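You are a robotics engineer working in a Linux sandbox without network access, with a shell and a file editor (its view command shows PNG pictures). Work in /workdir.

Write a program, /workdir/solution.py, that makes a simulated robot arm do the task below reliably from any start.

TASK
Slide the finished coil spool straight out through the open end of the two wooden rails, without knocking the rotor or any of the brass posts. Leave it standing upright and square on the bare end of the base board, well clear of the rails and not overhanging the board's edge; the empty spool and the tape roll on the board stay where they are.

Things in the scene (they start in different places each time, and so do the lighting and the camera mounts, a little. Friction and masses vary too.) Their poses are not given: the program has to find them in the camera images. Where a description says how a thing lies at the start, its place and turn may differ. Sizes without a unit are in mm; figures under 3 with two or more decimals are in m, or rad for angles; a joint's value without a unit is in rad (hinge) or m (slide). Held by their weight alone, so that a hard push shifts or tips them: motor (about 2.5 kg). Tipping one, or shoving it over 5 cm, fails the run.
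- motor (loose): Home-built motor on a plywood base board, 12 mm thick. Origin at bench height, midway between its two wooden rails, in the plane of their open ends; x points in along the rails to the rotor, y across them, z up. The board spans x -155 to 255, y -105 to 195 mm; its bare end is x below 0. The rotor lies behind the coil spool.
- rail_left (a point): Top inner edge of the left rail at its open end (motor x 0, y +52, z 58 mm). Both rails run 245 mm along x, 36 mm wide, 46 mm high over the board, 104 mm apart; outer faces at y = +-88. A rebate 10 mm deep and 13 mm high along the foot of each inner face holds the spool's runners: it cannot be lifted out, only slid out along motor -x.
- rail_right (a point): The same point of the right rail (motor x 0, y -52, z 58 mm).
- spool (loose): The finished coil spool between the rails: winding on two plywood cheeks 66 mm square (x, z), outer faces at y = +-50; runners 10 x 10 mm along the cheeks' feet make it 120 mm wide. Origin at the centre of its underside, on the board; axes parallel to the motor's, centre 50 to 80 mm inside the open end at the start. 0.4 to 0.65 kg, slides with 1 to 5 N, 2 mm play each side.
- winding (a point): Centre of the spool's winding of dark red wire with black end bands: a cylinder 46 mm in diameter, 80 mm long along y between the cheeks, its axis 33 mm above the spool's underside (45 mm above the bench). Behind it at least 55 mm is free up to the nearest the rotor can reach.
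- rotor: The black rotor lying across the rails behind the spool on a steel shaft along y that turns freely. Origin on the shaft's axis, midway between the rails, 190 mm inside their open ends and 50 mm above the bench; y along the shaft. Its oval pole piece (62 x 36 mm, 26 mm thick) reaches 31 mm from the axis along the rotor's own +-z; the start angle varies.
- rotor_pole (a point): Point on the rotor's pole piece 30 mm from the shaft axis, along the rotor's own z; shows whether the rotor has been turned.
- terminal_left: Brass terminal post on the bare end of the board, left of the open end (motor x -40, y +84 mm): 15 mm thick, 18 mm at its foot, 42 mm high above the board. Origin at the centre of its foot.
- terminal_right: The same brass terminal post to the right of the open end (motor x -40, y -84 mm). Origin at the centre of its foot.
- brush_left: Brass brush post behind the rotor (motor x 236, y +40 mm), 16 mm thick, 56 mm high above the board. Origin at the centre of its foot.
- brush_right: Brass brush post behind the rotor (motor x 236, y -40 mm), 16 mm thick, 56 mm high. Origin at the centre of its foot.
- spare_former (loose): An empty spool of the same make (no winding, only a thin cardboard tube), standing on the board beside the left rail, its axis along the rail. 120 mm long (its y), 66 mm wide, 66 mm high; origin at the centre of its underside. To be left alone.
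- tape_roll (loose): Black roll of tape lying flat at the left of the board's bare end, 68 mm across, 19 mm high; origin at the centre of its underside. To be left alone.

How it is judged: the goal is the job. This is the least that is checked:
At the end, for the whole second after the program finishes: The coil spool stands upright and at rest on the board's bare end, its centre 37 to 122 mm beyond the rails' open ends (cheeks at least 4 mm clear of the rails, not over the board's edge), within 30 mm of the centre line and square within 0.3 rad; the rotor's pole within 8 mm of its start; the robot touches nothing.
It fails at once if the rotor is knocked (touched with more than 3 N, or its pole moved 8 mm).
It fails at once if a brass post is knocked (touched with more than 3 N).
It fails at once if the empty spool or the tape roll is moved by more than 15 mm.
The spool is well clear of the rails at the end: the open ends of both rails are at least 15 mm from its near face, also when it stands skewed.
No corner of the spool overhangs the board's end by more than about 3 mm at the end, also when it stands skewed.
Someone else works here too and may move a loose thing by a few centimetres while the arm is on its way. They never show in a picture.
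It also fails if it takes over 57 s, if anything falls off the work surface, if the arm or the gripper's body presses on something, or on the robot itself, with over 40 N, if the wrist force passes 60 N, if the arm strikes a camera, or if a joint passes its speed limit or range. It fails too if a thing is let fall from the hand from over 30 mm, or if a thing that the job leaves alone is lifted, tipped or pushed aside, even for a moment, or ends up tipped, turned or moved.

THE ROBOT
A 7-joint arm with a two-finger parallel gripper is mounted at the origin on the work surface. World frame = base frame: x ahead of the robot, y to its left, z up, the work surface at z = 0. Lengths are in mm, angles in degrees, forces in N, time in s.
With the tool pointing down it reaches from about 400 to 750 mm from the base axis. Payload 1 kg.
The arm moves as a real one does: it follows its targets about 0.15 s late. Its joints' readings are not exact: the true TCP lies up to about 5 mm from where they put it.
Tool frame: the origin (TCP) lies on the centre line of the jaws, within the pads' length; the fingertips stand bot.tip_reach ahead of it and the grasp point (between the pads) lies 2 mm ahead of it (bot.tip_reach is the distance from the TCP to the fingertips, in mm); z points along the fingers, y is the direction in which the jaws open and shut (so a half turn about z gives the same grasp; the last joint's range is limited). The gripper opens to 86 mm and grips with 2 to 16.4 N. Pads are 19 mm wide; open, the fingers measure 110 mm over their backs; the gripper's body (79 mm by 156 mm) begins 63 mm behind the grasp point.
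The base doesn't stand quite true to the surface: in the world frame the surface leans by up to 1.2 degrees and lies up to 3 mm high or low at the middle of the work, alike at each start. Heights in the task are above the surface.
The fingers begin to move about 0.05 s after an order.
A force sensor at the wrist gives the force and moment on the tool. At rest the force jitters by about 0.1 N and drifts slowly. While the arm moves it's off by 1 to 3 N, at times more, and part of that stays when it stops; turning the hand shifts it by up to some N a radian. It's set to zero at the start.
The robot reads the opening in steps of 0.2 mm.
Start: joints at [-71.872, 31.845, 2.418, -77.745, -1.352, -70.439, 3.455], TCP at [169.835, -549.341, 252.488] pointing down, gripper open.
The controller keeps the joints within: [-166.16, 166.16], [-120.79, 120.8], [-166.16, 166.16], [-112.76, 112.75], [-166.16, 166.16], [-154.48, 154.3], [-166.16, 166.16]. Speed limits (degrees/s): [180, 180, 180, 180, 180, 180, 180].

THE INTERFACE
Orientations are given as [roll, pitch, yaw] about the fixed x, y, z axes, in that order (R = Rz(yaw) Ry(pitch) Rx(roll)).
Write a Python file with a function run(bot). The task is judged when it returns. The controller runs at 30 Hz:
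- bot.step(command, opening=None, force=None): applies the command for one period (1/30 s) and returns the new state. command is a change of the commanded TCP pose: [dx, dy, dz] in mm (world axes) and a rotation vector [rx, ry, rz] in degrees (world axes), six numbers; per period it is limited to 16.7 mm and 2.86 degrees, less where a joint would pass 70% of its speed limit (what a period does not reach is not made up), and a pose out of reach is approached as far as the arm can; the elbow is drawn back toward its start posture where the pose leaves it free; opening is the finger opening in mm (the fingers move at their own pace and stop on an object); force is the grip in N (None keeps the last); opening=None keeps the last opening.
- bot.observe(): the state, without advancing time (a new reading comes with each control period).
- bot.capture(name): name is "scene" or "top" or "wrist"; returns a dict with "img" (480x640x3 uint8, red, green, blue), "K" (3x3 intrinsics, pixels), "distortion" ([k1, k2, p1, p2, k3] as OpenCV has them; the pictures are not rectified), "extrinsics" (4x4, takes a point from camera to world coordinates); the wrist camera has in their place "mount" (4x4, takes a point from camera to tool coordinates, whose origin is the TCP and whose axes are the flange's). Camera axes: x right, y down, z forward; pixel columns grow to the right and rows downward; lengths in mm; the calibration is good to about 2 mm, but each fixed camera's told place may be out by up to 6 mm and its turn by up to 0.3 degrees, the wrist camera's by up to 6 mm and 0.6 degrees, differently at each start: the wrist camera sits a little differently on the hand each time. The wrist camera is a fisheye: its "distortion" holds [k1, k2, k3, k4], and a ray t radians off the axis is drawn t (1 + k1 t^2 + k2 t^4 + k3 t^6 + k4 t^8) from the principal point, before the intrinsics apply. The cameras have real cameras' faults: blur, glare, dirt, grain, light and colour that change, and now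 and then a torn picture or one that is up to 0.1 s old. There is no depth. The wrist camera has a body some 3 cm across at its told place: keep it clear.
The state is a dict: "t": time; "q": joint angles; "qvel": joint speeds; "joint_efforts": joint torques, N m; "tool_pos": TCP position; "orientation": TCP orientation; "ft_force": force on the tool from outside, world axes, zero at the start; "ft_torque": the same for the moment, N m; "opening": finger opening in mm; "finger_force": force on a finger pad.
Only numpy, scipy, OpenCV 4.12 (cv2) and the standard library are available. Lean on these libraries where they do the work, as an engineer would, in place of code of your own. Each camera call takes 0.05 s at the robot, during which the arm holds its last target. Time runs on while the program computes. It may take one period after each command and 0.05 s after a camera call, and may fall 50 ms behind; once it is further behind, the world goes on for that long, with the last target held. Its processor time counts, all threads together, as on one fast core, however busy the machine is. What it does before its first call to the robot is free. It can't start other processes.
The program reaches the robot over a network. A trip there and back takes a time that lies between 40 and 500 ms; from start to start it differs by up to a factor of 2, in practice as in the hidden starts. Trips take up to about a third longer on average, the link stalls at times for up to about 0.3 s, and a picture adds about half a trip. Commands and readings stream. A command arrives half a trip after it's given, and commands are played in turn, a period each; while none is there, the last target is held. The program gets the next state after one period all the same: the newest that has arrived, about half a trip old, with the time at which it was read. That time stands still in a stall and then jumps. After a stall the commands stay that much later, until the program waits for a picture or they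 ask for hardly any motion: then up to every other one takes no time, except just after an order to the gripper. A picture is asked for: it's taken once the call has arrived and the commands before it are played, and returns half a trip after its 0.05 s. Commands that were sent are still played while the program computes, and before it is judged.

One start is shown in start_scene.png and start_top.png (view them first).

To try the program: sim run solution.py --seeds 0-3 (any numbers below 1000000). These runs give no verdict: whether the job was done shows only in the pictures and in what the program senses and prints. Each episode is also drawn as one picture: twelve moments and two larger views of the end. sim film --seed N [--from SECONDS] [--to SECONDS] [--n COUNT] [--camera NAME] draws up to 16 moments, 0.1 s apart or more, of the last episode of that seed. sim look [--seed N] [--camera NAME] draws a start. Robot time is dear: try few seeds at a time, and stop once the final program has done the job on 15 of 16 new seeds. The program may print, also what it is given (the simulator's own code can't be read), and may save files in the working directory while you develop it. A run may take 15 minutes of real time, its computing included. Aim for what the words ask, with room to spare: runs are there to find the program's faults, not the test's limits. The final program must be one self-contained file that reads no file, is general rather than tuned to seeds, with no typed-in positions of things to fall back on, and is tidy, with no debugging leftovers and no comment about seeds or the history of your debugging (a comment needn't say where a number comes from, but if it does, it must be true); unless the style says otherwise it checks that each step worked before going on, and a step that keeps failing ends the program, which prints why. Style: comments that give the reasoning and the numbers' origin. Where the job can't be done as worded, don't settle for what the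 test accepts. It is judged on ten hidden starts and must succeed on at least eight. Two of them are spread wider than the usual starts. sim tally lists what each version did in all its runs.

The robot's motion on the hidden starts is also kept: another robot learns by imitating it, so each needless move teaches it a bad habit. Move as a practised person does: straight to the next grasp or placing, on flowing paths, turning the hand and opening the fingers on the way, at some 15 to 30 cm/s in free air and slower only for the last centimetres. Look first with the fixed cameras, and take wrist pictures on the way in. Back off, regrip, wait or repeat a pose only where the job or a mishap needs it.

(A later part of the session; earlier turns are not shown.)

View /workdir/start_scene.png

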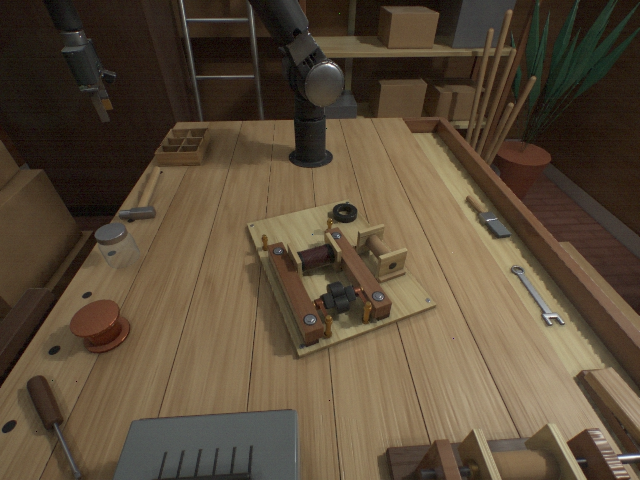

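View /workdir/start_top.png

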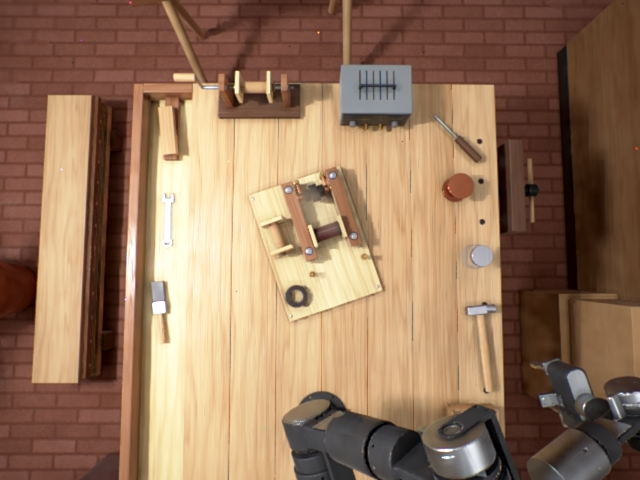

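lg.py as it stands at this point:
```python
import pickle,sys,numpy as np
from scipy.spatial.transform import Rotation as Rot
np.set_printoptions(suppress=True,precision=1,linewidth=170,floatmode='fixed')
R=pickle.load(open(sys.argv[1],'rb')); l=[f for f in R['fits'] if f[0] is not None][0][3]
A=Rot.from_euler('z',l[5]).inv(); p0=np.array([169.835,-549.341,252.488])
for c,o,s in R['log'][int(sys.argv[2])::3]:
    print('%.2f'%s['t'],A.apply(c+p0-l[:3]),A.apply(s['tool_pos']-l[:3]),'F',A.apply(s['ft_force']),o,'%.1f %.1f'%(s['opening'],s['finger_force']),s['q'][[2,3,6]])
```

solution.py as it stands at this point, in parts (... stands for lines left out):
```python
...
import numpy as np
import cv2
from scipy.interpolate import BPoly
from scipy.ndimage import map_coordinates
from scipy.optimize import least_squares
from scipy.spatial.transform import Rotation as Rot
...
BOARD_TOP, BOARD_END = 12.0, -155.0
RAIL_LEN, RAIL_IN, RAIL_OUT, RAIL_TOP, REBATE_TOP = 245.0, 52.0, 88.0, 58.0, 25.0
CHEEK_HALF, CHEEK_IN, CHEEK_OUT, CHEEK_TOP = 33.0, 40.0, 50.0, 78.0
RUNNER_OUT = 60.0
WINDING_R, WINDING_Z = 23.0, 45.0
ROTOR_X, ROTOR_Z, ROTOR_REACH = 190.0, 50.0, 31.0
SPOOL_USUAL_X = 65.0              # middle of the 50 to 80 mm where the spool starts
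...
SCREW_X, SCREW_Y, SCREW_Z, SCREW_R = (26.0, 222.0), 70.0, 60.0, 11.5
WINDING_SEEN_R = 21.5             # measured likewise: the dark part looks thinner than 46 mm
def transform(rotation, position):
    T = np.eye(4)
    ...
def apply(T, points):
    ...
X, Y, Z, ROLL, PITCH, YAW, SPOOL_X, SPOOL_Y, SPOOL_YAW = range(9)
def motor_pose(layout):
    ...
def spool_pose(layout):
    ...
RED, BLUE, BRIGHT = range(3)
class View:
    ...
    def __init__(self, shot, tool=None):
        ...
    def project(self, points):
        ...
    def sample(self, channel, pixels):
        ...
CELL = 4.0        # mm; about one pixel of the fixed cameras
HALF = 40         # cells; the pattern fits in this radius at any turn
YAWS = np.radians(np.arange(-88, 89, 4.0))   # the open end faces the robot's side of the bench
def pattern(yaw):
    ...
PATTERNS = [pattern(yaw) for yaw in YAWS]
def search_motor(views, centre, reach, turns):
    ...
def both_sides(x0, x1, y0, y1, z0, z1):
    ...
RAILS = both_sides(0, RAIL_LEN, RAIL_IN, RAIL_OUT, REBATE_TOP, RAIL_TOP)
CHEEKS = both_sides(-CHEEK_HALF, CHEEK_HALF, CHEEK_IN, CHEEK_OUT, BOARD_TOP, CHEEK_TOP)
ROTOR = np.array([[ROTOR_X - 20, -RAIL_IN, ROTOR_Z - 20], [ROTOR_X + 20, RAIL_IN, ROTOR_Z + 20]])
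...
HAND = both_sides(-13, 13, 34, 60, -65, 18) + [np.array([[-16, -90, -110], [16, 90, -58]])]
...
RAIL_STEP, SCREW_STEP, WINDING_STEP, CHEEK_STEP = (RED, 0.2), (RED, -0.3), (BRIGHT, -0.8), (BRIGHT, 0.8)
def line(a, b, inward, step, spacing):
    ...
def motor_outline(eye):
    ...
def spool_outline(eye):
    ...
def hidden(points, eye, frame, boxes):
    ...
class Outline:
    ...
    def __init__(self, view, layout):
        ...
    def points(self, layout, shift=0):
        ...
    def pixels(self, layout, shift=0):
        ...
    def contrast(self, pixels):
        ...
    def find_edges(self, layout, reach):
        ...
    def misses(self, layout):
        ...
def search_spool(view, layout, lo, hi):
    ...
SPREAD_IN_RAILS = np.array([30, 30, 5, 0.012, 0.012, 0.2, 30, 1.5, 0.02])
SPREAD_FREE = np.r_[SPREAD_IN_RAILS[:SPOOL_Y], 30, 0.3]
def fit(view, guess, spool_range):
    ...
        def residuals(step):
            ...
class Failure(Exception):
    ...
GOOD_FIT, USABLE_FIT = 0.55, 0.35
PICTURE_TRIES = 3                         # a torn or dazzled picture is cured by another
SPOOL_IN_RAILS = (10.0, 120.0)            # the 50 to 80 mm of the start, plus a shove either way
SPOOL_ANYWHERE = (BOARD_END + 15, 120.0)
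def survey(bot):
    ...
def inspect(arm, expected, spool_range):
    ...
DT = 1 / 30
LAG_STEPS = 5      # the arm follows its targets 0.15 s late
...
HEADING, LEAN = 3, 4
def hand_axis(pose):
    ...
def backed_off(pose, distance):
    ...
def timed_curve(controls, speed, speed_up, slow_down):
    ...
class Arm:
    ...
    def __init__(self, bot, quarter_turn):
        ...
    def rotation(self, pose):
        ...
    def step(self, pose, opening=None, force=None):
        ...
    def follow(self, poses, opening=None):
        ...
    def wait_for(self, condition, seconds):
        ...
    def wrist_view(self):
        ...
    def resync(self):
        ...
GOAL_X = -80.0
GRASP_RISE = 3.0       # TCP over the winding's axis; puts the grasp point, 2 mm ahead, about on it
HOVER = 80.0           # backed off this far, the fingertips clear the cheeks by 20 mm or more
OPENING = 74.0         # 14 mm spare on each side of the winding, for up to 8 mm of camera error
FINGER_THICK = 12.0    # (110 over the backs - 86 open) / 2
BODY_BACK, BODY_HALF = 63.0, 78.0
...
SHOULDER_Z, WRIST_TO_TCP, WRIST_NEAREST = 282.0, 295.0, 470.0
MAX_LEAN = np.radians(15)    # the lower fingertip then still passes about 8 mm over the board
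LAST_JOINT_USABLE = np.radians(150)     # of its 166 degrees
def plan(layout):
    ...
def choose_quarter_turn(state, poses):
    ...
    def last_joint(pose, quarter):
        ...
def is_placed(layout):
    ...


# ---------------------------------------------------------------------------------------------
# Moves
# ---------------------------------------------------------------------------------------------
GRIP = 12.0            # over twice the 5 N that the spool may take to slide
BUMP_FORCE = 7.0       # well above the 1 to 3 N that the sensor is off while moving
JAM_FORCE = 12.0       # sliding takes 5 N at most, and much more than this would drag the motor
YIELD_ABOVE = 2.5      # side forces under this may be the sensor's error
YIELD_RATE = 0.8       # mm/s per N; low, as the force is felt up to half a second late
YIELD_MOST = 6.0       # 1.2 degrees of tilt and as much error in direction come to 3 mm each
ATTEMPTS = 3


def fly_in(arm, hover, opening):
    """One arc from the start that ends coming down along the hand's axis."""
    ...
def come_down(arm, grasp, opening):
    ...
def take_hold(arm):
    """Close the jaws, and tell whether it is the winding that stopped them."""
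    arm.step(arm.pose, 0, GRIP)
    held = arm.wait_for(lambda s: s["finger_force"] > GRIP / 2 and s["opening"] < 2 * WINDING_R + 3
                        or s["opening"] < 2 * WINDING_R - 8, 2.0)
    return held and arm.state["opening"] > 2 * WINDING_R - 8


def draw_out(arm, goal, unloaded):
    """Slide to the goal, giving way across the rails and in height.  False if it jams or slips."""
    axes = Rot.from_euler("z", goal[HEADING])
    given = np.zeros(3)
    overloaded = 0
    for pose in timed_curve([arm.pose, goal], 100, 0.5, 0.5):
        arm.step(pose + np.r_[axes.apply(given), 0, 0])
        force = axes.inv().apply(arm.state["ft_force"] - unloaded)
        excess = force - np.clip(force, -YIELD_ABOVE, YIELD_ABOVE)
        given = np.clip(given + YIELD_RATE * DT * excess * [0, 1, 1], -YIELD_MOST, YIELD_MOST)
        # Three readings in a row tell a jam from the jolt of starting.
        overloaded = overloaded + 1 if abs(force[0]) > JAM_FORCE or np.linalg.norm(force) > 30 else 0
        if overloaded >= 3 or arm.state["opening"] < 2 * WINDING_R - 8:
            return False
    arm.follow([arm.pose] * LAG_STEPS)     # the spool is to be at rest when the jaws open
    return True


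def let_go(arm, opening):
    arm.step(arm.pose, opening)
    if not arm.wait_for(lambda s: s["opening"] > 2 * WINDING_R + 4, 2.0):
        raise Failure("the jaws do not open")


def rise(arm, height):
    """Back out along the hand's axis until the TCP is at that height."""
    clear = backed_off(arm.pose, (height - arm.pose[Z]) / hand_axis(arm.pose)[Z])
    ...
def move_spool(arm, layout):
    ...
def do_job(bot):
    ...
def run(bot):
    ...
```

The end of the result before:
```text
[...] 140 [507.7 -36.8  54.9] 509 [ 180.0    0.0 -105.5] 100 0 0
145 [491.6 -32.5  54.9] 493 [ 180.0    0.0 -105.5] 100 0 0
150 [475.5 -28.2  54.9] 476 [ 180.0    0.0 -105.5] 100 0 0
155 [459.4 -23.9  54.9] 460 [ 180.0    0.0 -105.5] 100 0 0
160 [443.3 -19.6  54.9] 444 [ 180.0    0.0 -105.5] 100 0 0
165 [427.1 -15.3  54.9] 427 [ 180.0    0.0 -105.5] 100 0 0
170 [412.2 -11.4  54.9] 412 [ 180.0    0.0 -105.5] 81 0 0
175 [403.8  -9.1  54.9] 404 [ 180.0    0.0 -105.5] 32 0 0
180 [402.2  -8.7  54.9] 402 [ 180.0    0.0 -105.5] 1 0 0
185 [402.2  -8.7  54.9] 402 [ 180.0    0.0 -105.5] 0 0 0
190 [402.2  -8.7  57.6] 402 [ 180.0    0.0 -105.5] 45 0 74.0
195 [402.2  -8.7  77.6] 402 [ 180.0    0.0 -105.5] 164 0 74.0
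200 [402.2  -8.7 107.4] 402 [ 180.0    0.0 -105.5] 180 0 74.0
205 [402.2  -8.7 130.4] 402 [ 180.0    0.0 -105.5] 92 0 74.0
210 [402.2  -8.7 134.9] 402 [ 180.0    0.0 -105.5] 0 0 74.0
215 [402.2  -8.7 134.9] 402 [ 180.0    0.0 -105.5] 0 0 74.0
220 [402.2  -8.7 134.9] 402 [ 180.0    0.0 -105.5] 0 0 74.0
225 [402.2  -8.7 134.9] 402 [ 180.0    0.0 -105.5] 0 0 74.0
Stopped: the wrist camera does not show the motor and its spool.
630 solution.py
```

```bash
cd /workdir; cat solution.py wrap.txt > dev.py; sim run dev.py --seeds 7-9; python lg.py $(ls data/r_* | head -1) 70
```

```text
seed 7: ran (10.47 s, 0.33 s of it while the program computed)
  peaks (forces smoothed over 0.04 s; joint_speed as a share of its limit): {'wrist_N': 13.28, 'joint_speed': 0.27}
  printed:
    Done: the spool stands 82 mm beyond the rails' ends, -0 mm off the centre line, turned -0.01 rad.
    F [482.3 -36.1   0.1  -0.1   0.1 -15.6  59.5   0.4  -0.0] 0.64
    F [482.9 -31.9   2.4  -0.5  -0.0 -15.8  55.0   0.7  -0.0] 0.68
    W [487.6 -35.3   1.5   0.5   0.2 -15.7  57.1   1.4   0.2] 0.71
    W [490.9 -35.9   3.6   1.3   0.1 -15.5 -82.4  -0.1  -0.4] 0.75
    data/r_1799216961286.pkl
seed 8: ran (10.74 s, 0.21 s of it while the program computed)
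  peaks (forces smoothed over 0.04 s; joint_speed as a share of its limit): {'wrist_N': 13.31, 'joint_speed': 0.21}
  printed:
    Done: the spool stands 81 mm beyond the rails' ends, +2 mm off the centre line, turned -0.00 rad.
    F [482.5   4.3  -0.4  -0.5   0.2  16.7  75.9   1.1  -0.3] 0.66
    F [487.3   8.9  -2.3  -0.2   0.2  16.3  71.9   0.6  -0.2] 0.81
    W [486.6  11.0   1.8   0.2   0.7  15.7  73.3   1.2  -0.1] 0.9
    W [489.1  10.2   1.4   0.2   0.8  16.1 -81.2   1.9  -0.2] 0.77
    data/r_1799216961457.pkl
seed 9: ran (11.17 s, 0.47 s of it while the program computed)
  peaks (forces smoothed over 0.04 s; joint_speed as a share of its limit): {'wrist_N': 11.95, 'joint_speed': 0.22}
  printed:
    Done: the spool stands 85 mm beyond the rails' ends, +1 mm off the centre line, turned -0.00 rad.
    F [477.5  39.9  -3.8  -0.1   0.4  15.4  70.7   0.4   0.0] 0.74
    F [468.8  37.8   1.8   0.2   0.2  15.8  69.0   0.3  -0.1] 0.83
    W [472.9  32.5   2.6  -0.4   0.6  15.5  69.9   1.2   0.3] 0.77
    W [475.6  33.6   2.9  -0.2   0.3  15.9 -84.5   1.1  -0.0] 0.68
    data/r_1799216962215.pkl
seed 7 drawn, picture: /workdir/pics/film_15_7.png
seed 8 drawn, picture: /workdir/pics/film_15_8.png
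seed 9 drawn, picture: /workdir/pics/film_15_9.png
3 run
3.10 [ 68.3 -33.2 165.6] [  47.4 -107.6  197.8] F [ 1.5 -1.7 -1.6] 74.0 74.1 0.0 [  1.5 -82.1  87.8]
3.19 [ 71.5 -16.1 153.2] [ 54.9 -83.5 189.7] F [ 1.2 -1.4  0.3] 74.0 74.1 0.0 [  2.0 -80.6  91.3]
3.29 [ 72.2  -6.3 141.5] [ 62.0 -58.1 179.4] F [ 1.3 -2.2 -0.5] 74.0 74.1 0.0 [  2.6 -79.0  94.8]
3.40 [ 71.4  -3.1 133.2] [ 67.1 -34.2 166.8] F [ 0.8 -1.0  0.5] 74.0 74.1 0.0 [  3.1 -77.7  98.0]
3.50 [ 70.7  -2.7 129.4] [ 69.2 -18.3 154.5] F [ 1.0 -0.4 -0.6] 74.0 74.1 0.0 [  3.4 -77.2 100.1]
3.60 [ 70.5  -2.7 128.8] [ 70.0  -9.0 143.2] F [ 0.5  0.1 -1.1] 74.0 74.1 0.0 [  3.6 -77.1 101.2]
3.69 [ 70.5  -2.7 128.8] [ 71.3  -5.6 136.1] F [ 1.3 -1.2 -0.9] None 74.1 0.0 [  3.7 -77.1 101.7]
4.06 [ 70.5  -2.7 128.7] [ 71.4  -3.1 129.7] F [ 1.2 -0.7 -0.8] 74.0 74.1 0.0 [  3.9 -77.3 102.1]
4.17 [ 70.5  -2.0 126.4] [ 71.1  -3.0 129.3] F [ 1.0 -1.3 -0.5] 74.0 74.1 0.0 [  3.9 -77.4 102.1]
4.27 [ 69.8  -0.2 118.0] [ 70.9  -2.9 129.0] F [ 1.0 -1.3 -0.5] 74.0 74.1 0.0 [  3.9 -77.4 102.1]
4.36 [ 68.0   0.9 105.5] [ 71.0  -2.8 128.3] F [ 1.1 -1.2 -0.2] 74.0 74.1 0.0 [  3.9 -77.5 102.1]
4.47 [65.6  1.2 92.7] [ 71.1  -1.1 123.6] F [ 1.8 -0.9 -0.5] 74.0 74.1 0.0 [  3.9 -78.0 102.2]
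4.57 [63.1  1.4 80.1] [ 69.4   1.8 114.3] F [ 0.7 -0.8  0.3] 74.0 74.1 0.0 [  3.9 -78.9 102.3]
4.66 [60.8  1.4 68.6] [ 67.5   3.6 103.5] F [ 0.8 -1.3 -1.2] 74.0 74.1 0.0 [  3.9 -79.9 102.3]
4.77 [58.9  1.4 59.2] [64.8  5.1 89.8] F [ 0.3 -0.1 -0.6] 74.0 74.1 0.0 [  3.9 -81.0 102.3]
4.87 [57.5  1.4 52.5] [62.4  5.1 77.6] F [ 0.5 -1.0 -1.0] 74.0 74.1 0.0 [  3.8 -82.0 102.3]
4.97 [56.7  1.4 48.6] [60.2  3.5 66.8] F [ 0.9 -1.2 -0.2] 74.0 74.1 0.0 [  3.6 -82.8 102.3]
5.06 [56.4  1.4 46.9] [58.6  2.5 58.8] F [ 0.6 -1.2 -0.9] 74.0 74.1 0.0 [  3.4 -83.3 102.3]
5.17 [56.3  1.4 46.6] [57.3  2.1 52.2] F [ 1.1 -1.5 -1.2] 74.0 74.1 0.0 [  3.3 -83.8 102.3]
5.27 [56.3  1.4 46.6] [56.7  1.9 48.8] F [ 1.2 -1.2 -0.2] None 74.1 0.0 [  3.3 -84.0 102.3]
5.35 [56.3  1.4 46.6] [56.6  1.7 47.5] F [ 0.9 -1.6 -0.8] None 74.1 0.0 [  3.3 -84.1 102.3]
5.46 [56.3  1.4 46.6] [56.6  1.7 47.1] F [ 1.3 -1.0 -0.5] None 62.7 0.0 [  3.3 -84.1 102.3]
5.56 [56.3  1.4 46.6] [56.9  1.7 46.8] F [ 4.2 -0.5 -1.4] None 45.7 10.4 [  3.3 -84.2 102.4]
5.66 [56.0  1.4 46.6] [56.9  1.7 46.9] F [ 1.1 -0.9 -0.6] None 45.7 12.0 [  3.3 -84.1 102.4]
5.76 [53.9  1.4 46.6] [56.9  1.7 46.9] F [ 1.2 -0.9 -0.7] None 45.7 12.0 [  3.3 -84.2 102.4]
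5.86 [48.9  1.3 46.6] [56.9  1.7 46.9] F [ 1.6 -0.8  0.0] None 45.7 12.0 [  3.3 -84.2 102.4]
5.97 [41.0  1.3 46.7] [56.9  1.7 46.8] F [ 3.3 -0.3  3.7] None 45.7 12.0 [  3.3 -84.3 102.4]
6.07 [31.3  1.2 47.1] [56.8  1.7 46.7] F [ 6.1  0.3 11.6] None 45.7 12.0 [  3.2 -84.5 102.4]
6.17 [21.3  1.1 47.9] [54.9  1.5 46.7] F [9.2 0.3 9.8] None 45.7 12.0 [  3.1 -85.4 102.3]
6.27 [11.3  0.9 48.6] [45.7  0.6 46.6] F [ 7.5 -0.5 10.4] None 45.7 12.0 [  2.8 -87.1 102.3]
6.36 [ 1.3  0.8 49.3] [36.5  0.3 46.7] F [ 6.1 -0.5  8.7] None 45.7 12.0 [  2.5 -88.8 102.2]
6.47 [-8.7  0.7 49.8] [24.9  0.2 46.7] F [ 5.8 -0.7  5.9] None 45.7 12.0 [  2.2 -90.9 102.1]
6.56 [-18.7   0.6  50.1] [14.9  0.3 46.8] F [ 4.7 -0.8  3.9] None 45.7 12.0 [  1.9 -92.7 102.0]
6.66 [-28.7   0.5  50.3] [ 3.8  0.3 46.9] F [ 4.7 -1.0  2.7] None 45.7 12.0 [  1.6 -94.6 102.0]
6.75 [-38.7   0.4  50.3] [-6.3  0.3 47.0] F [ 3.4 -2.0  0.9] None 45.7 12.0 [  1.4 -96.3 101.9]
6.87 [-48.7   0.3  50.3] [-18.7   0.2  47.1] F [ 2.9 -1.1 -0.0] None 45.7 12.0 [  1.0 -98.5 101.8]
6.96 [-58.7   0.2  50.3] [-28.3   0.1  47.2] F [ 2.4 -1.8 -0.4] None 45.7 12.0 [   0.8 -100.1  101.7]
7.07 [-68.0   0.1  50.3] [-39.4   0.1  47.2] F [ 2.4 -1.3 -1.1] None 45.7 12.0 [   0.5 -102.0  101.6]
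7.17 [-75.1   0.0  50.3] [-49.8  -0.1  47.3] F [ 2.8 -1.2 -2.7] None 45.7 12.0 [   0.2 -103.7  101.5]
7.27 [-79.3  -0.0  50.3] [-62.5  -0.2  47.6] F [ 1.0 -1.1 -5.0] None 45.7 12.0 [  -0.1 -105.6  101.4]
7.35 [-80.7  -0.0  50.2] [-70.5  -0.2  48.2] F [ 0.7 -0.5 -6.0] None 45.7 12.0 [  -0.4 -106.9  101.2]
7.47 [-80.8  -0.0  50.1] [-75.9   0.0  49.6] F [ 1.3 -1.4 -5.6] None 45.7 12.0 [  -0.8 -108.0  101.0]
7.56 [-80.8  -0.0  50.1] [-79.3   0.1  50.0] F [ 0.8 -1.1 -5.6] None 45.7 12.0 [  -1.1 -108.5  100.8]
7.66 [-80.8  -0.0  50.1] [-80.3   0.1  50.0] F [ 1.3 -0.7 -5.5] None 45.7 12.0 [  -1.2 -108.7  100.7]
7.77 [-80.8  -0.0  50.1] [-80.4  -0.0  50.0] F [ 1.2 -1.0 -5.4] None 45.7 12.0 [  -1.3 -108.7  100.7]
7.86 [-80.8  -0.0  50.1] [-80.1  -0.2  50.7] F [ 1.7 -0.9 -0.2] None 52.0 0.0 [  -1.4 -108.7  100.6]
7.97 [-80.6  -0.0  51.2] [-80.6  -0.3  50.7] F [ 0.6 -1.1 -0.2] None 69.0 0.0 [  -1.4 -108.7  100.6]
8.07 [-79.2  -0.0  58.1] [-80.2  -0.0  50.9] F [ 1.3 -1.1 -0.6] None 73.4 0.0 [  -1.5 -108.7  100.5]
8.15 [-76.3  -0.0  72.3] [-80.4  -0.0  50.8] F [ 0.7 -1.1 -0.8] None 73.9 0.0 [  -1.5 -108.7  100.5]
8.25 [-72.7  -0.0  89.8] [-81.1  -0.3  51.8] F [ 1.3 -1.4 -1.3] None 74.1 0.0 [  -1.5 -108.7  100.5]
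8.37 [-69.2  -0.0 106.9] [-82.8  -0.8  60.6] F [ 1.1 -1.4 -2.8] None 74.1 0.0 [  -1.6 -108.4  100.5]
8.47 [-66.7  -0.0 119.5] [-78.2   0.4  75.3] F [ 1.1 -0.2 -0.8] None 74.1 0.0 [  -1.8 -107.3  100.6]
8.57 [-65.7  -0.0 124.6] [-74.8   0.6  91.9] F [ 0.8 -0.7 -0.6] None 74.1 0.0 [  -1.9 -106.2  100.7]
8.66 [-65.6  -0.0 125.0] [-71.4   1.1 106.4] F [ 1.6 -0.6 -0.2] None 74.1 0.0 [  -1.9 -105.1  100.9]
8.77 [-65.6  -0.0 125.0] [-68.8   1.3 118.4] F [ 1.2 -2.1  0.2] None 74.1 0.0 [  -2.0 -104.2  101.0]
```

View /workdir/pics/film_15_8.png

```bash
cd /workdir; for f in $(ls data/r_* | tail -2); do python lg.py $f 125 | head -32; echo; done; sim tally
```

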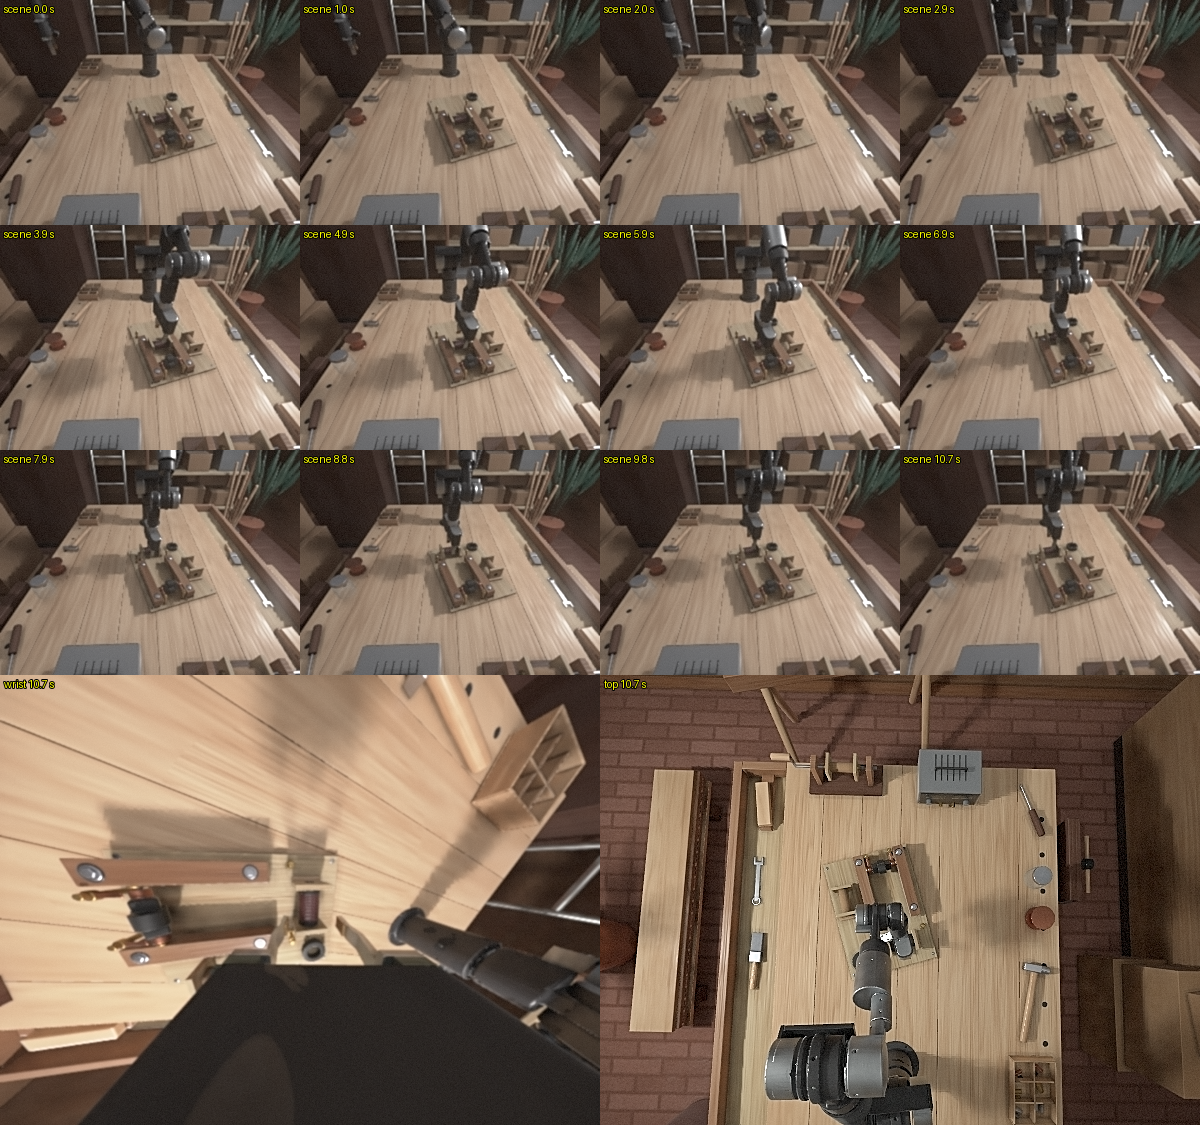

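```text
5.16 [73.5  2.4 47.4] [77.3  2.6 65.6] F [1.2 0.0 0.6] 74.0 74.1 0.0 [  5.4 -81.3  85.3]
5.26 [73.1  2.4 45.2] [75.4  2.5 56.7] F [0.7 0.7 0.4] 74.0 74.1 0.0 [  5.2 -81.9  85.3]
5.36 [72.9  2.4 44.6] [74.1  2.5 50.5] F [ 0.1 -0.1  0.5] 74.0 74.1 0.0 [  5.0 -82.2  85.3]
5.46 [72.9  2.4 44.5] [73.5  2.5 46.9] F [0.8 0.4 1.0] None 74.1 0.0 [  4.8 -82.4  85.3]
5.56 [72.9  2.4 44.5] [73.2  2.4 45.4] F [0.8 0.5 0.7] None 74.1 0.0 [  4.7 -82.5  85.2]
5.66 [72.9  2.4 44.5] [73.3  2.4 45.0] F [0.6 0.4 0.8] None 62.7 0.0 [  4.6 -82.5  85.1]
5.76 [72.9  2.4 44.5] [73.2  2.4 44.8] F [1.1 0.3 0.9] None 45.7 11.2 [  4.5 -82.5  85.1]
5.86 [72.6  2.4 44.5] [73.1  2.4 44.8] F [1.2 0.2 1.4] None 45.7 12.0 [  4.4 -82.5  85.0]
5.96 [70.5  2.4 44.5] [73.1  2.4 44.8] F [1.5 0.2 1.9] None 45.7 12.0 [  4.4 -82.5  84.9]
6.06 [65.5  2.3 44.5] [73.1  2.4 44.8] F [1.8 0.1 2.0] None 45.7 12.0 [  4.3 -82.5  84.9]
6.16 [57.6  2.2 44.6] [73.1  2.4 44.8] F [3.1 0.7 5.6] None 45.7 12.0 [  4.1 -82.6  84.8]
6.26 [47.9  2.0 45.0] [73.1  2.4 44.6] F [ 6.2  1.4 13.1] None 45.7 12.0 [  4.0 -82.9  84.6]
6.35 [38.0  1.9 45.8] [69.5  2.1 44.5] F [ 8.0  1.3 12.2] None 45.7 12.0 [  3.7 -83.9  84.4]
6.46 [28.0  1.7 46.6] [59.8  1.5 44.6] F [ 6.8  0.6 11.3] None 45.7 12.0 [  3.2 -85.7  84.0]
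6.56 [18.0  1.6 47.2] [49.5  1.4 44.6] F [5.8 0.5 9.0] None 45.7 12.0 [  2.8 -87.6  83.7]
6.66 [ 8.0  1.4 47.7] [38.9  1.3 44.7] F [4.4 0.4 7.5] None 45.7 12.0 [  2.3 -89.6  83.3]
6.76 [-2.0  1.3 48.0] [28.2  1.4 44.8] F [4.5 1.0 5.5] None 45.7 12.0 [  1.9 -91.5  82.9]
6.86 [-12.0   1.1  48.2] [17.4  1.5 44.9] F [ 3.1 -0.2  4.5] None 45.7 12.0 [  1.5 -93.4  82.5]
6.96 [-22.0   1.0  48.3] [ 6.8  1.4 45.1] F [3.0 0.4 3.7] None 45.7 12.0 [  1.0 -95.2  82.1]
7.06 [-32.0   0.8  48.3] [-3.6  1.3 45.2] F [3.3 0.3 1.8] None 45.7 12.0 [  0.6 -97.0  81.7]
7.16 [-42.0   0.7  48.3] [-14.0   1.2  45.3] F [3.0 0.3 2.0] None 45.7 12.0 [  0.2 -98.8  81.3]
7.25 [-52.0   0.5  48.3] [-23.3   1.1  45.4] F [2.4 0.0 0.7] None 45.7 12.0 [  -0.2 -100.4   80.9]
7.35 [-61.9   0.4  48.3] [-34.8   1.2  45.6] F [ 1.8  0.3 -1.8] None 45.7 12.0 [  -0.6 -102.2   80.5]
7.46 [-70.6   0.3  48.3] [-48.5   1.3  45.9] F [ 0.1  0.5 -3.2] None 45.7 12.0 [  -1.1 -104.2   80.0]
7.57 [-76.6   0.2  48.2] [-58.7   0.9  46.8] F [ 0.7  0.7 -3.7] None 45.7 12.0 [  -1.6 -106.0   79.4]
7.66 [-79.6   0.1  48.1] [-66.1   0.5  47.7] F [ 0.4  1.0 -4.2] None 45.7 12.0 [  -2.1 -107.3   78.9]
7.76 [-80.3   0.1  47.9] [-73.4   0.3  48.1] F [ 0.6  0.9 -3.8] None 45.7 12.0 [  -2.7 -108.4   78.4]
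7.86 [-80.3   0.1  47.9] [-77.5   0.2  48.2] F [ 0.3  0.5 -4.0] None 45.7 12.0 [  -3.1 -109.0   78.0]
7.96 [-80.3   0.1  47.9] [-79.3   0.3  48.1] F [ 0.4  0.4 -4.1] None 45.7 12.0 [  -3.3 -109.3   77.7]
8.06 [-80.3   0.1  47.9] [-79.7   0.2  47.9] F [ 0.7  0.3 -4.1] None 45.7 12.0 [  -3.5 -109.4   77.6]
8.16 [-80.3   0.1  47.9] [-80.0  -0.0  48.4] F [-0.1  0.3  1.1] None 47.8 0.0 [  -3.6 -109.3   77.5]
8.26 [-80.2   0.1  48.2] [-80.0  -0.4  48.6] F [0.6 0.2 0.3] None 62.4 0.0 [  -3.7 -109.3   77.4]

5.34 [72.1  1.9 52.0] [80.1  1.9 81.2] F [ 0.6 -0.7 -1.1] 74.0 74.1 0.0 [  6.2 -79.7  88.1]
5.46 [70.9  1.9 47.7] [76.5  1.9 68.2] F [ 0.6 -0.8 -1.0] 74.0 74.1 0.0 [  5.8 -80.7  88.0]
5.56 [70.4  1.9 45.7] [73.9  2.0 58.9] F [ 0.2 -0.1 -1.0] 74.0 74.1 0.0 [  5.6 -81.5  88.0]
5.66 [70.3  1.9 45.2] [72.1  2.0 52.2] F [-0.3 -0.5 -1.0] 74.0 74.1 0.0 [  5.4 -82.0  87.9]
5.76 [70.3  1.9 45.2] [71.1  1.9 48.1] F [ 0.4 -0.3 -0.7] None 74.1 0.0 [  5.2 -82.3  87.9]
5.86 [70.3  1.9 45.2] [70.7  1.9 46.3] F [-0.2 -0.1 -1.1] None 74.1 0.0 [  5.1 -82.4  87.8]
5.96 [70.3  1.9 45.2] [70.6  1.8 45.7] F [-0.2 -0.2 -1.1] None 67.8 0.0 [  5.0 -82.4  87.7]
6.05 [70.3  1.9 45.2] [70.6  1.8 45.5] F [ 0.1  0.2 -1.0] None 52.9 0.0 [  4.9 -82.4  87.7]
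6.15 [70.2  1.9 45.2] [71.4  2.0 45.1] F [ 1.4 -0.4 -2.8] None 45.7 12.0 [  4.8 -82.4  87.6]
6.25 [68.9  1.8 45.2] [71.2  2.1 45.1] F [ 1.4 -0.0 -2.2] None 45.7 12.0 [  4.8 -82.4  87.6]
6.36 [64.9  1.8 45.2] [71.1  2.1 45.0] F [ 1.8 -0.1 -1.4] None 45.7 12.0 [  4.7 -82.3  87.5]
6.46 [57.9  1.7 45.2] [70.9  2.0 45.0] F [ 2.0 -0.3 -1.7] None 45.7 12.0 [  4.6 -82.4  87.5]
6.55 [48.6  1.7 45.2] [69.9  1.9 45.0] F [3.6 0.6 2.5] None 45.7 12.0 [  4.4 -82.5  87.4]
6.66 [38.6  1.6 45.6] [68.5  1.8 45.0] F [7.2 1.1 9.1] None 45.7 12.0 [  4.2 -83.1  87.3]
6.76 [28.6  1.5 46.2] [61.0  1.3 45.1] F [6.2 0.3 9.2] None 45.7 12.0 [  3.8 -84.4  87.0]
6.86 [18.6  1.4 46.8] [52.3  0.9 45.1] F [ 6.2 -0.1  8.5] None 45.7 12.0 [  3.4 -86.2  86.7]
6.96 [ 8.6  1.3 47.4] [41.9  0.8 45.2] F [ 5.0 -0.5  7.5] None 45.7 12.0 [  2.9 -88.1  86.4]
7.06 [-1.4  1.2 47.8] [31.4  0.8 45.2] F [ 4.7 -0.4  5.6] None 45.7 12.0 [  2.5 -90.1  86.1]
7.16 [-11.4   1.1  48.1] [20.8  0.9 45.3] F [ 4.0 -0.9  3.4] None 45.7 12.0 [  2.0 -92.0  85.7]
7.26 [-21.4   1.0  48.2] [10.3  1.0 45.4] F [ 2.7 -0.2  1.5] None 45.7 12.0 [  1.6 -93.9  85.4]
7.35 [-31.4   0.9  48.2] [ 0.7  1.1 45.5] F [ 2.6 -0.3  0.8] None 45.7 12.0 [  1.2 -95.6  85.0]
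7.46 [-41.4   0.8  48.2] [-10.6   1.1  45.6] F [ 2.2  0.2 -0.1] None 45.7 12.0 [  0.7 -97.6  84.6]
7.56 [-51.4   0.7  48.2] [-20.9   1.1  45.6] F [ 1.5 -0.0 -0.8] None 45.7 12.0 [  0.3 -99.4  84.3]
7.66 [-61.3   0.7  48.2] [-30.9   1.0  45.7] F [ 1.4 -0.4 -0.8] None 45.7 12.0 [  -0.1 -101.1   83.9]
7.76 [-69.9   0.6  48.2] [-41.0   0.9  45.8] F [ 2.1  0.2 -1.9] None 45.7 12.0 [  -0.5 -102.8   83.5]
7.85 [-75.9   0.5  48.2] [-51.6   1.0  46.0] F [ 1.5  0.1 -5.4] None 45.7 12.0 [  -0.9 -104.5   83.1]
7.96 [-78.9   0.5  48.0] [-64.1   1.2  46.3] F [-0.3  0.2 -6.4] None 45.7 12.0 [  -1.5 -106.4   82.7]
8.06 [-79.6   0.5  47.7] [-70.9   0.8  47.2] F [ 0.3 -0.1 -6.3] None 45.7 12.0 [  -2.0 -107.7   82.2]
8.16 [-79.6   0.5  47.7] [-75.7   0.7  47.9] F [-0.1 -0.0 -6.2] None 45.7 12.0 [  -2.4 -108.5   81.8]
8.26 [-79.6   0.5  47.7] [-78.5   0.7  47.8] F [-0.0 -0.5 -6.3] None 45.7 12.0 [  -2.7 -109.0   81.5]
8.36 [-79.6   0.5  47.7] [-79.0   0.6  47.7] F [-0.2 -0.2 -6.7] None 45.7 12.0 [  -2.9 -109.1   81.3]
8.46 [-79.6   0.5  47.7] [-79.2   0.6  47.7] F [-0.0 -0.1 -6.7] None 45.7 12.0 [  -3.0 -109.1   81.3]

version 1, probe.py: 2 runs, on seeds 0-1; peak wrist force 0 N, highest fall 0 mm, largest shift of a thing to be left alone 0 mm
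version 2, probe.py: 6 runs, on seeds 2-7; peak wrist force 1 N, highest fall 0 mm, largest shift of a thing to be left alone 0 mm
version 3, probe2.py: 1 runs, on seeds 2; peak wrist force 1 N, highest fall 0 mm, largest shift of a thing to be left alone 0 mm
version 4, dev.py: 3 runs, on seeds 7-9; peak wrist force 0 N, highest fall 0 mm, largest shift of a thing to be left alone 0 mm
version 5, dev.py: 3 runs, on seeds 7-9; peak wrist force 13 N, highest fall 1 mm, largest shift of a thing to be left alone 0 mm
The program as it stands hasn't run.
```

```bash
cd /workdir; python - <<'E'
s=open('solution.py').read()
a=s.index("JAM_FORCE ="); b=s.index("YIELD_RATE")
s=s[:a]+'''JAM_FORCE = 10.0       # twice what sliding takes; much more than this would drag the motor
CRUSH_FORCE = 30.0     # half of the wrist's limit
# Forces on the hand (along, across, up) that it does not give way to: across, the sensor's error;
# in height, a light pressure on the board, so that the spool is slid and never carried.
BORNE_LOW, BORNE_HIGH = np.array([-np.inf, -2.5, 0.5]), np.array([np.inf, 2.5, 5.0])
SAG_TIME = 0.6         # the arm dips some 3 mm as its shoulder reverses, and recovers in about this
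'''+s[b:]
a=s.index("def draw_out"); b=s.index("def let_go")
s=s[:a]+'''def draw_out(arm, goal, unloaded):
    """Slide to the goal, giving way across the rails and in height.  False if it jams or slips."""
    axes = Rot.from_euler("z", goal[HEADING])
    given = np.zeros(3)
    overloaded = 0
    # The goal is held for the arm's lag, so that the spool is at rest when the jaws open.
    for pose in [*timed_curve([arm.pose, goal], 100, 0.6, 0.5), *[goal] * LAG_STEPS]:
        arm.step(pose + np.r_[axes.apply(given), 0, 0])
        force = axes.inv().apply(arm.state["ft_force"] - unloaded)
        given += YIELD_RATE * DT * (force - np.clip(force, BORNE_LOW, BORNE_HIGH))
        given[Z] -= max(given[Z], 0) * DT / SAG_TIME      # a lift fades with the dip that caused it
        given = np.clip(given, -YIELD_MOST, YIELD_MOST)
        # Pressing down adds friction (5 N on the heaviest spool is a coefficient of 0.8), which is
        # no jam.  Three readings in a row tell a jam from the jolt of starting.
        jammed = abs(force[X]) > JAM_FORCE + 0.8 * max(force[Z], 0) or np.linalg.norm(force) > CRUSH_FORCE
        overloaded = overloaded + 1 if jammed else 0
        if overloaded >= 3 or arm.state["opening"] < 2 * WINDING_R - 8:
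            return False
    return True


'''+s[b:]
open('solution.py','w').write(s)
E
cat solution.py wrap.txt > dev.py; cat dev.py - > dev2.py <<'E'
_survey=survey
def survey(bot):
    l=_survey(bot); r=np.random.default_rng(int(l[0]*100)); a=r.uniform(0,6.28)
    d=np.array([40*np.cos(a),40*np.sin(a),r.uniform(-.15,.15)]); l[[X,Y,YAW]]+=d; print('fake',d*[1,1,57.3]); return l
E
rm -f data/x; mkdir -p old; mv data/r_* old/; sim run dev2.py --seeds 10-13; for f in $(ls data/r_*|head -2); do python lg.py $f 125 | head -36; echo; done
```

```text
seed 10: ran (10.97 s, 0.42 s of it while the program computed)
  peaks (forces smoothed over 0.04 s; joint_speed as a share of its limit): {'wrist_N': 13.67, 'joint_speed': 0.28}
  printed:
    fake [24.7 31.5 -2.2]
    Done: the spool stands 67 mm beyond the rails' ends, +1 mm off the centre line, turned +0.01 rad.
    F [ 507.7 -178.5   -3.8   -0.1    0.2  -20.2   65.1    0.7   -0.0] 0.69
    F [ 510.6 -176.8    1.1   -0.6    0.0  -20.3   61.9   -0.5    0.0] 0.64
    W [ 529.4 -151.9   -4.6   -0.1   -0.1  -21.0   64.5   -0.5    0.0] 0.08
    W [ 519.1 -181.0    0.2   -0.5    0.1  -20.3   64.4    0.6   -0.3] 0.82
    W [ 519.4 -182.2    1.9   -0.3   -0.1  -20.2  -66.6    1.3    0.3] 0.78
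    data/r_1799217032722.pkl
seed 11: ran (10.77 s, 0.48 s of it while the program computed)
  peaks (forces smoothed over 0.04 s; joint_speed as a share of its limit): {'wrist_N': 11.73, 'joint_speed': 0.29}
  printed:
    fake [39.9 -2.4  5.7]
    Done: the spool stands 88 mm beyond the rails' ends, +0 mm off the centre line, turned +0.01 rad.
    F [ 449.3 -120.5   -2.2   -0.1    0.2  -26.6   54.3    0.4   -0.2] 0.57
    F [ 452.2 -125.5   -0.1   -0.6    0.3  -26.9   51.4   -0.5   -0.0] 0.81
    W [ 477.3 -129.7   -1.9   -0.8    0.4  -18.8   26.7   -0.3   -2.7] 0.11
    W [ 456.4 -115.8   -0.4    0.1    0.2  -27.2   52.6    1.3   -0.2] 0.83
    W [ 460.7 -118.9    0.6    1.0    0.1  -27.3  -88.4    0.3    0.4] 0.75
    data/r_1799217032023.pkl
seed 12: ran (10.97 s, 0.47 s of it while the program computed)
  peaks (forces smoothed over 0.04 s; joint_speed as a share of its limit): {'wrist_N': 12.53, 'joint_speed': 0.26}
  printed:
    fake [  4.0 -39.8   3.6]
    Done: the spool stands 74 mm beyond the rails' ends, +2 mm off the centre line, turned +0.01 rad.
    F [498.9  58.7  -2.5  -0.2   0.3 -18.5  59.7   0.2  -0.2] 0.87
    F [500.9  53.1  -3.6  -0.3  -0.1 -18.4  57.7   0.8  -0.0] 0.81
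    W [501.2  21.2  -4.0   1.2   0.7 -16.4  49.6  -4.1   0.0] 0.2
    W [504.3  50.7   3.3  -0.2   0.3 -18.7  57.8   0.9   0.4] 0.53
    W [505.0  49.1   5.8   0.4  -0.1 -18.7 -74.1   2.5   0.6] 0.83
    data/r_1799217032073.pkl
seed 13: ran (10.75 s, 0.45 s of it while the program computed)
  peaks (forces smoothed over 0.04 s; joint_speed as a share of its limit): {'wrist_N': 12.55, 'joint_speed': 0.27}
  printed:
    fake [37.2 14.8 -6.7]
    Done: the spool stands 81 mm beyond the rails' ends, +3 mm off the centre line, turned +0.01 rad.
    F [524.3 -26.1   0.7  -0.3   0.2 -13.5  50.3   0.4  -0.2] 0.66
    F [514.1 -30.4  -1.2  -0.6  -0.1 -13.7  48.7   1.1   0.1] 0.79
    W [561.8 -22.7  -1.2  -0.3   0.2 -19.3   9.3   0.6   2.5] 0.06
    W [518.3 -30.9   3.8  -0.3   0.3 -13.9  50.7   1.2   0.1] 0.77
    W [519.8 -32.8   3.9  -0.1   0.4 -13.8 -81.4   3.2   0.4] 0.87
    data/r_1799217031265.pkl
seed 10 drawn, picture: /workdir/pics/film_19_10.png
seed 11 drawn, picture: /workdir/pics/film_19_11.png
seed 12 drawn, picture: /workdir/pics/film_19_12.png
seed 13 drawn, picture: /workdir/pics/film_19_13.png
4 run
5.12 [ 12.7 -15.4  56.0] [ 14.7 -13.2  76.6] F [0.9 2.0 0.0] 74.0 74.1 0.0 [  3.3 -84.5 103.0]
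5.21 [ 12.4 -15.5  52.2] [ 13.8 -13.6  67.8] F [0.7 2.3 0.2] 74.0 74.1 0.0 [  3.3 -84.9 103.0]
5.32 [ 12.3 -15.5  50.6] [ 12.9 -13.4  59.1] F [0.9 2.1 0.4] 74.0 74.1 0.0 [  3.3 -85.3 102.9]
5.42 [ 12.3 -15.5  50.4] [ 12.8 -15.5  54.0] F [0.4 1.7 0.1] 74.0 74.1 0.0 [  3.1 -85.5 102.9]
5.53 [ 12.3 -15.5  50.4] [ 12.9 -16.6  51.7] F [0.7 1.8 0.1] None 74.1 0.0 [  3.0 -85.6 102.9]
5.62 [ 12.3 -15.5  50.4] [ 13.0 -16.6  50.9] F [0.7 1.9 0.4] None 70.1 0.0 [  2.9 -85.7 102.9]
5.72 [ 12.3 -15.5  50.4] [ 13.0 -16.7  50.8] F [0.9 1.8 0.3] None 55.7 0.0 [  2.9 -85.7 102.9]
5.83 [ 12.3 -15.5  50.4] [ 13.6 -16.3  50.8] F [ 2.0  2.0 -1.5] None 45.7 12.0 [  2.8 -85.7 102.9]
5.92 [ 11.7 -15.5  50.3] [ 13.4 -16.2  50.8] F [ 1.4  1.8 -0.0] None 45.7 12.0 [  2.8 -85.7 102.8]
6.03 [  9.6 -15.7  50.3] [ 13.4 -16.2  50.8] F [ 1.6  1.3 -0.1] None 45.7 12.0 [  2.7 -85.7 102.8]
6.12 [  5.0 -16.2  50.2] [ 13.1 -16.1  50.7] F [2.0 1.5 1.0] None 45.7 12.0 [  2.7 -85.7 102.8]
6.22 [ -2.0 -16.9  50.2] [ 12.7 -16.0  50.7] F [4.0 2.0 6.6] None 45.7 12.0 [  2.6 -85.9 102.8]
6.33 [-11.0 -17.9  50.6] [ 12.3 -16.0  50.6] F [ 7.1  2.4 11.8] None 45.7 12.0 [  2.5 -86.3 102.8]
6.42 [-20.9 -18.9  51.0] [  6.6 -16.4  50.6] F [ 6.7  2.0 11.6] None 45.7 12.0 [  2.2 -87.4 102.7]
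6.53 [-30.8 -19.9  51.3] [ -1.6 -16.9  50.6] F [ 7.4  2.8 10.3] None 45.7 12.0 [  2.0 -89.0 102.6]
6.62 [-40.8 -21.0  51.6] [-11.6 -17.7  50.6] F [6.1 2.4 9.3] None 45.7 12.0 [  1.6 -90.8 102.5]
6.72 [-50.7 -22.0  51.6] [-21.0 -18.5  50.7] F [5.1 1.3 8.1] None 45.7 12.0 [  1.4 -92.5 102.5]
6.78 [-60.7 -23.0  51.6] [-27.8 -19.1  50.7] F [6.0 2.2 7.7] None 45.7 12.0 [  1.1 -93.8 102.4]
6.78 [-70.6 -24.1  51.6] [-27.8 -19.1  50.7] F [6.0 2.2 7.7] None 45.7 12.0 [  1.1 -93.8 102.4]
7.03 [-80.6 -25.1  51.5] [-48.6 -20.9  50.7] F [4.6 1.9 6.7] None 45.7 12.0 [  0.5 -97.4 102.3]
7.12 [-90.5 -26.1  51.5] [-51.0 -21.3  50.7] F [5.8 2.6 6.8] None 45.7 12.0 [  0.4 -98.0 102.2]
7.22 [-100.3  -27.2   51.5] [-59.4 -22.3  50.7] F [4.9 2.8 7.2] None 45.7 12.0 [  0.1 -99.5 102.1]
7.33 [-108.8  -28.0   51.5] [-69.6 -23.3  50.8] F [4.8 2.0 6.9] None 45.7 12.0 [  -0.2 -101.3  102.1]
7.42 [-114.5  -28.6   51.4] [-78.7 -24.1  50.8] F [4.6 2.0 7.3] None 45.7 12.0 [  -0.5 -102.8  102.0]
7.52 [-117.2  -28.9   51.4] [-88.5 -25.1  50.8] F [4.7 2.2 7.2] None 45.7 12.0 [  -0.8 -104.5  101.9]
7.62 [-117.8  -29.0   51.4] [-98.7 -26.1  50.8] F [4.0 2.0 6.9] None 45.7 12.0 [  -1.2 -106.2  101.7]
7.72 [-117.8  -29.0   51.4] [-106.1  -26.8   50.9] F [4.5 2.8 6.8] None 45.7 12.0 [  -1.5 -107.3  101.5]
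7.83 [-117.8  -29.0   51.3] [-110.9  -27.3   50.9] F [4.1 2.7 6.4] None 45.7 12.0 [  -1.9 -108.1  101.3]
7.92 [-117.8  -29.0   51.3] [-112.9  -27.5   50.9] F [4.4 2.3 6.4] None 45.7 12.0 [  -2.0 -108.4  101.2]
8.02 [-117.8  -29.0   51.3] [-113.4  -27.5   50.9] F [4.6 2.4 6.6] None 45.7 12.0 [  -2.1 -108.4  101.1]
8.12 [-117.8  -29.0   51.3] [-113.8  -27.6   50.8] F [4.0 2.0 3.6] None 46.4 1.5 [  -2.2 -108.5  101.1]
8.22 [-117.8  -29.0   51.7] [-120.5  -28.7   48.9] F [ 0.0  1.7 -0.2] None 61.0 0.0 [  -2.2 -108.9  101.0]
8.32 [-117.4  -28.9   56.3] [-119.6  -29.0   49.2] F [1.5 2.4 0.2] None 72.2 0.0 [  -2.3 -108.9  101.0]
8.43 [-116.3  -28.8   68.4] [-119.8  -29.4   49.8] F [0.9 2.3 0.2] None 73.9 0.0 [  -2.3 -108.9  100.9]
8.53 [-114.8  -28.7   85.7] [-119.8  -29.5   50.4] F [0.6 1.7 0.1] None 73.9 0.0 [  -2.4 -109.0  100.9]
8.62 [-113.2  -28.5  103.6] [-120.3  -29.8   52.5] F [ 1.4  1.8 -0.0] None 74.1 0.0 [  -2.5 -108.9  100.9]

5.39 [27.6 -1.2 48.4] [28.5 -2.0 51.7] F [-0.6  0.7  0.3] None 74.1 0.0 [  1.9 -84.6 101.6]
5.50 [27.6 -1.2 48.4] [27.9 -1.5 49.4] F [-0.2  0.2  0.0] None 74.1 0.0 [  1.9 -84.8 101.6]
5.59 [27.6 -1.2 48.4] [27.8 -0.9 48.8] F [-0.3 -0.1  0.1] None 70.1 0.0 [  2.0 -84.8 101.7]
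5.70 [27.6 -1.2 48.4] [28.6 -0.4 48.3] F [ 1.6 -1.1 -2.4] None 52.9 0.8 [  2.1 -84.9 101.7]
5.80 [27.6 -1.2 48.4] [27.3 -0.3 48.0] F [-0.2 -0.3 -0.5] None 45.7 12.0 [  2.1 -85.0 101.8]
5.90 [27.1 -1.1 48.3] [27.3 -0.3 47.9] F [-0.1 -0.2 -0.5] None 45.7 12.0 [  2.2 -85.0 101.9]
6.00 [24.9 -0.8 48.2] [27.3 -0.2 47.9] F [-0.3 -0.5 -0.3] None 45.7 12.0 [  2.3 -85.0 101.9]
6.09 [20.4 -0.2 48.2] [27.3 -0.2 47.9] F [ 0.1 -0.6  0.6] None 45.7 12.0 [  2.3 -85.0 101.9]
6.20 [13.4  0.8 48.2] [27.3 -0.2 47.9] F [1.6 0.0 4.0] None 45.7 12.0 [  2.4 -85.1 101.9]
6.29 [ 4.4  2.0 48.3] [27.2 -0.2 48.0] F [ 4.0  0.4 10.4] None 45.7 12.0 [  2.4 -85.3 102.0]
6.39 [-5.4  3.4 48.8] [26.5 -0.1 48.2] F [6.5 0.9 9.2] None 45.7 12.0 [  2.4 -86.0 101.9]
6.49 [-15.3   4.8  49.0] [19.1 -0.6 48.1] F [ 4.5 -0.2  9.9] None 45.7 12.0 [  2.4 -87.4 101.9]
6.60 [-25.2   6.1  49.3] [10.2  1.0 48.2] F [ 4.9 -0.2  8.9] None 45.7 12.0 [  2.2 -89.2 101.9]
6.69 [-35.1   7.5  49.4] [ 0.5  2.6 48.1] F [ 4.8 -0.5  7.8] None 45.7 12.0 [  2.1 -91.0 101.9]
6.80 [-45.0   8.9  49.4] [-10.6   4.2  48.0] F [ 4.4 -0.3  5.9] None 45.7 12.0 [  1.8 -93.0 101.8]
6.89 [-54.9  10.3  49.4] [-20.1   5.7  48.0] F [ 4.5 -0.1  6.4] None 45.7 12.0 [  1.6 -94.7 101.7]
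6.99 [-64.8  11.6  49.3] [-30.2   7.2  48.0] F [ 4.3 -0.3  5.4] None 45.7 12.0 [  1.3 -96.6 101.7]
7.10 [-74.7  13.0  49.2] [-41.0   8.8  48.0] F [ 3.1 -0.8  5.3] None 45.7 12.0 [  1.1 -98.5 101.6]
7.19 [-84.6  14.4  49.1] [-50.1  10.1  48.0] F [ 2.8 -0.6  5.0] None 45.7 12.0 [   0.8 -100.2  101.5]
7.29 [-93.4  15.6  49.0] [-59.9  11.6  48.0] F [ 3.8 -0.7  5.2] None 45.7 12.0 [   0.6 -101.9  101.4]
7.40 [-99.6  16.5  48.9] [-70.4  13.1  48.1] F [ 3.4 -0.1  4.7] None 45.7 12.0 [   0.3 -103.8  101.3]
7.50 [-102.8   16.9   48.8] [-82.5  14.5  48.0] F [1.7 0.2 2.3] None 45.7 12.0 [  -0.0 -105.6  101.2]
7.59 [-103.7   17.1   48.7] [-92.6  15.7  47.9] F [ 1.2 -0.0  0.5] None 45.7 12.0 [  -0.4 -107.1  101.0]
7.69 [-103.7   17.1   48.7] [-99.4  16.6  47.9] F [ 0.4  0.4 -1.0] None 45.7 12.0 [  -0.8 -108.1  100.8]
7.79 [-103.7   17.1   48.5] [-103.4   17.3   47.9] F [ 0.6  0.1 -2.5] None 45.7 12.0 [  -1.0 -108.7  100.6]
7.89 [-103.7   17.1   48.5] [-104.2   17.4   48.0] F [ 0.2  0.2 -4.0] None 45.7 12.0 [  -1.2 -108.9  100.6]
8.00 [-103.7   17.1   48.5] [-104.4   17.3   48.0] F [-0.2  0.1 -4.0] None 45.7 12.0 [  -1.3 -108.9  100.5]
8.09 [-103.7   17.1   48.5] [-104.2   16.9   48.8] F [-0.3  0.1  0.9] None 54.3 0.0 [  -1.3 -108.9  100.5]
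8.19 [-103.4   17.0   49.6] [-104.3   16.8   48.8] F [-0.2  0.1  0.2] None 69.7 0.0 [  -1.3 -108.9  100.5]
8.29 [-101.6   16.7   56.4] [-103.9   17.0   48.8] F [0.2 0.1 0.3] None 73.4 0.0 [  -1.4 -108.9  100.5]
8.39 [-97.9  16.2  70.4] [-104.0   17.0   48.8] F [-0.0 -0.2  0.4] None 73.9 0.0 [  -1.4 -108.9  100.4]
8.49 [-93.3  15.5  87.6] [-104.5   16.9   49.7] F [ 0.6  0.2 -0.4] None 74.1 0.0 [  -1.4 -108.9  100.4]
8.60 [-88.8  14.8 104.8] [-105.1   16.8   57.3] F [-0.7 -0.6 -0.8] None 74.1 0.0 [  -1.5 -108.5  100.4]
8.69 [-85.2  14.3 118.4] [-100.2   17.4   69.7] F [0.0 0.7 0.3] None 74.1 0.0 [  -1.6 -107.6  100.6]
8.80 [-83.5  14.0 124.7] [-95.5  17.3  87.2] F [ 0.1 -0.4  0.9] None 74.1 0.0 [  -1.7 -106.2  100.8]
8.88 [-83.3  14.0 125.6] [-91.6  17.4 100.9] F [ 0.6 -0.5  0.8] None 74.1 0.0 [  -1.7 -105.1  101.0]
```

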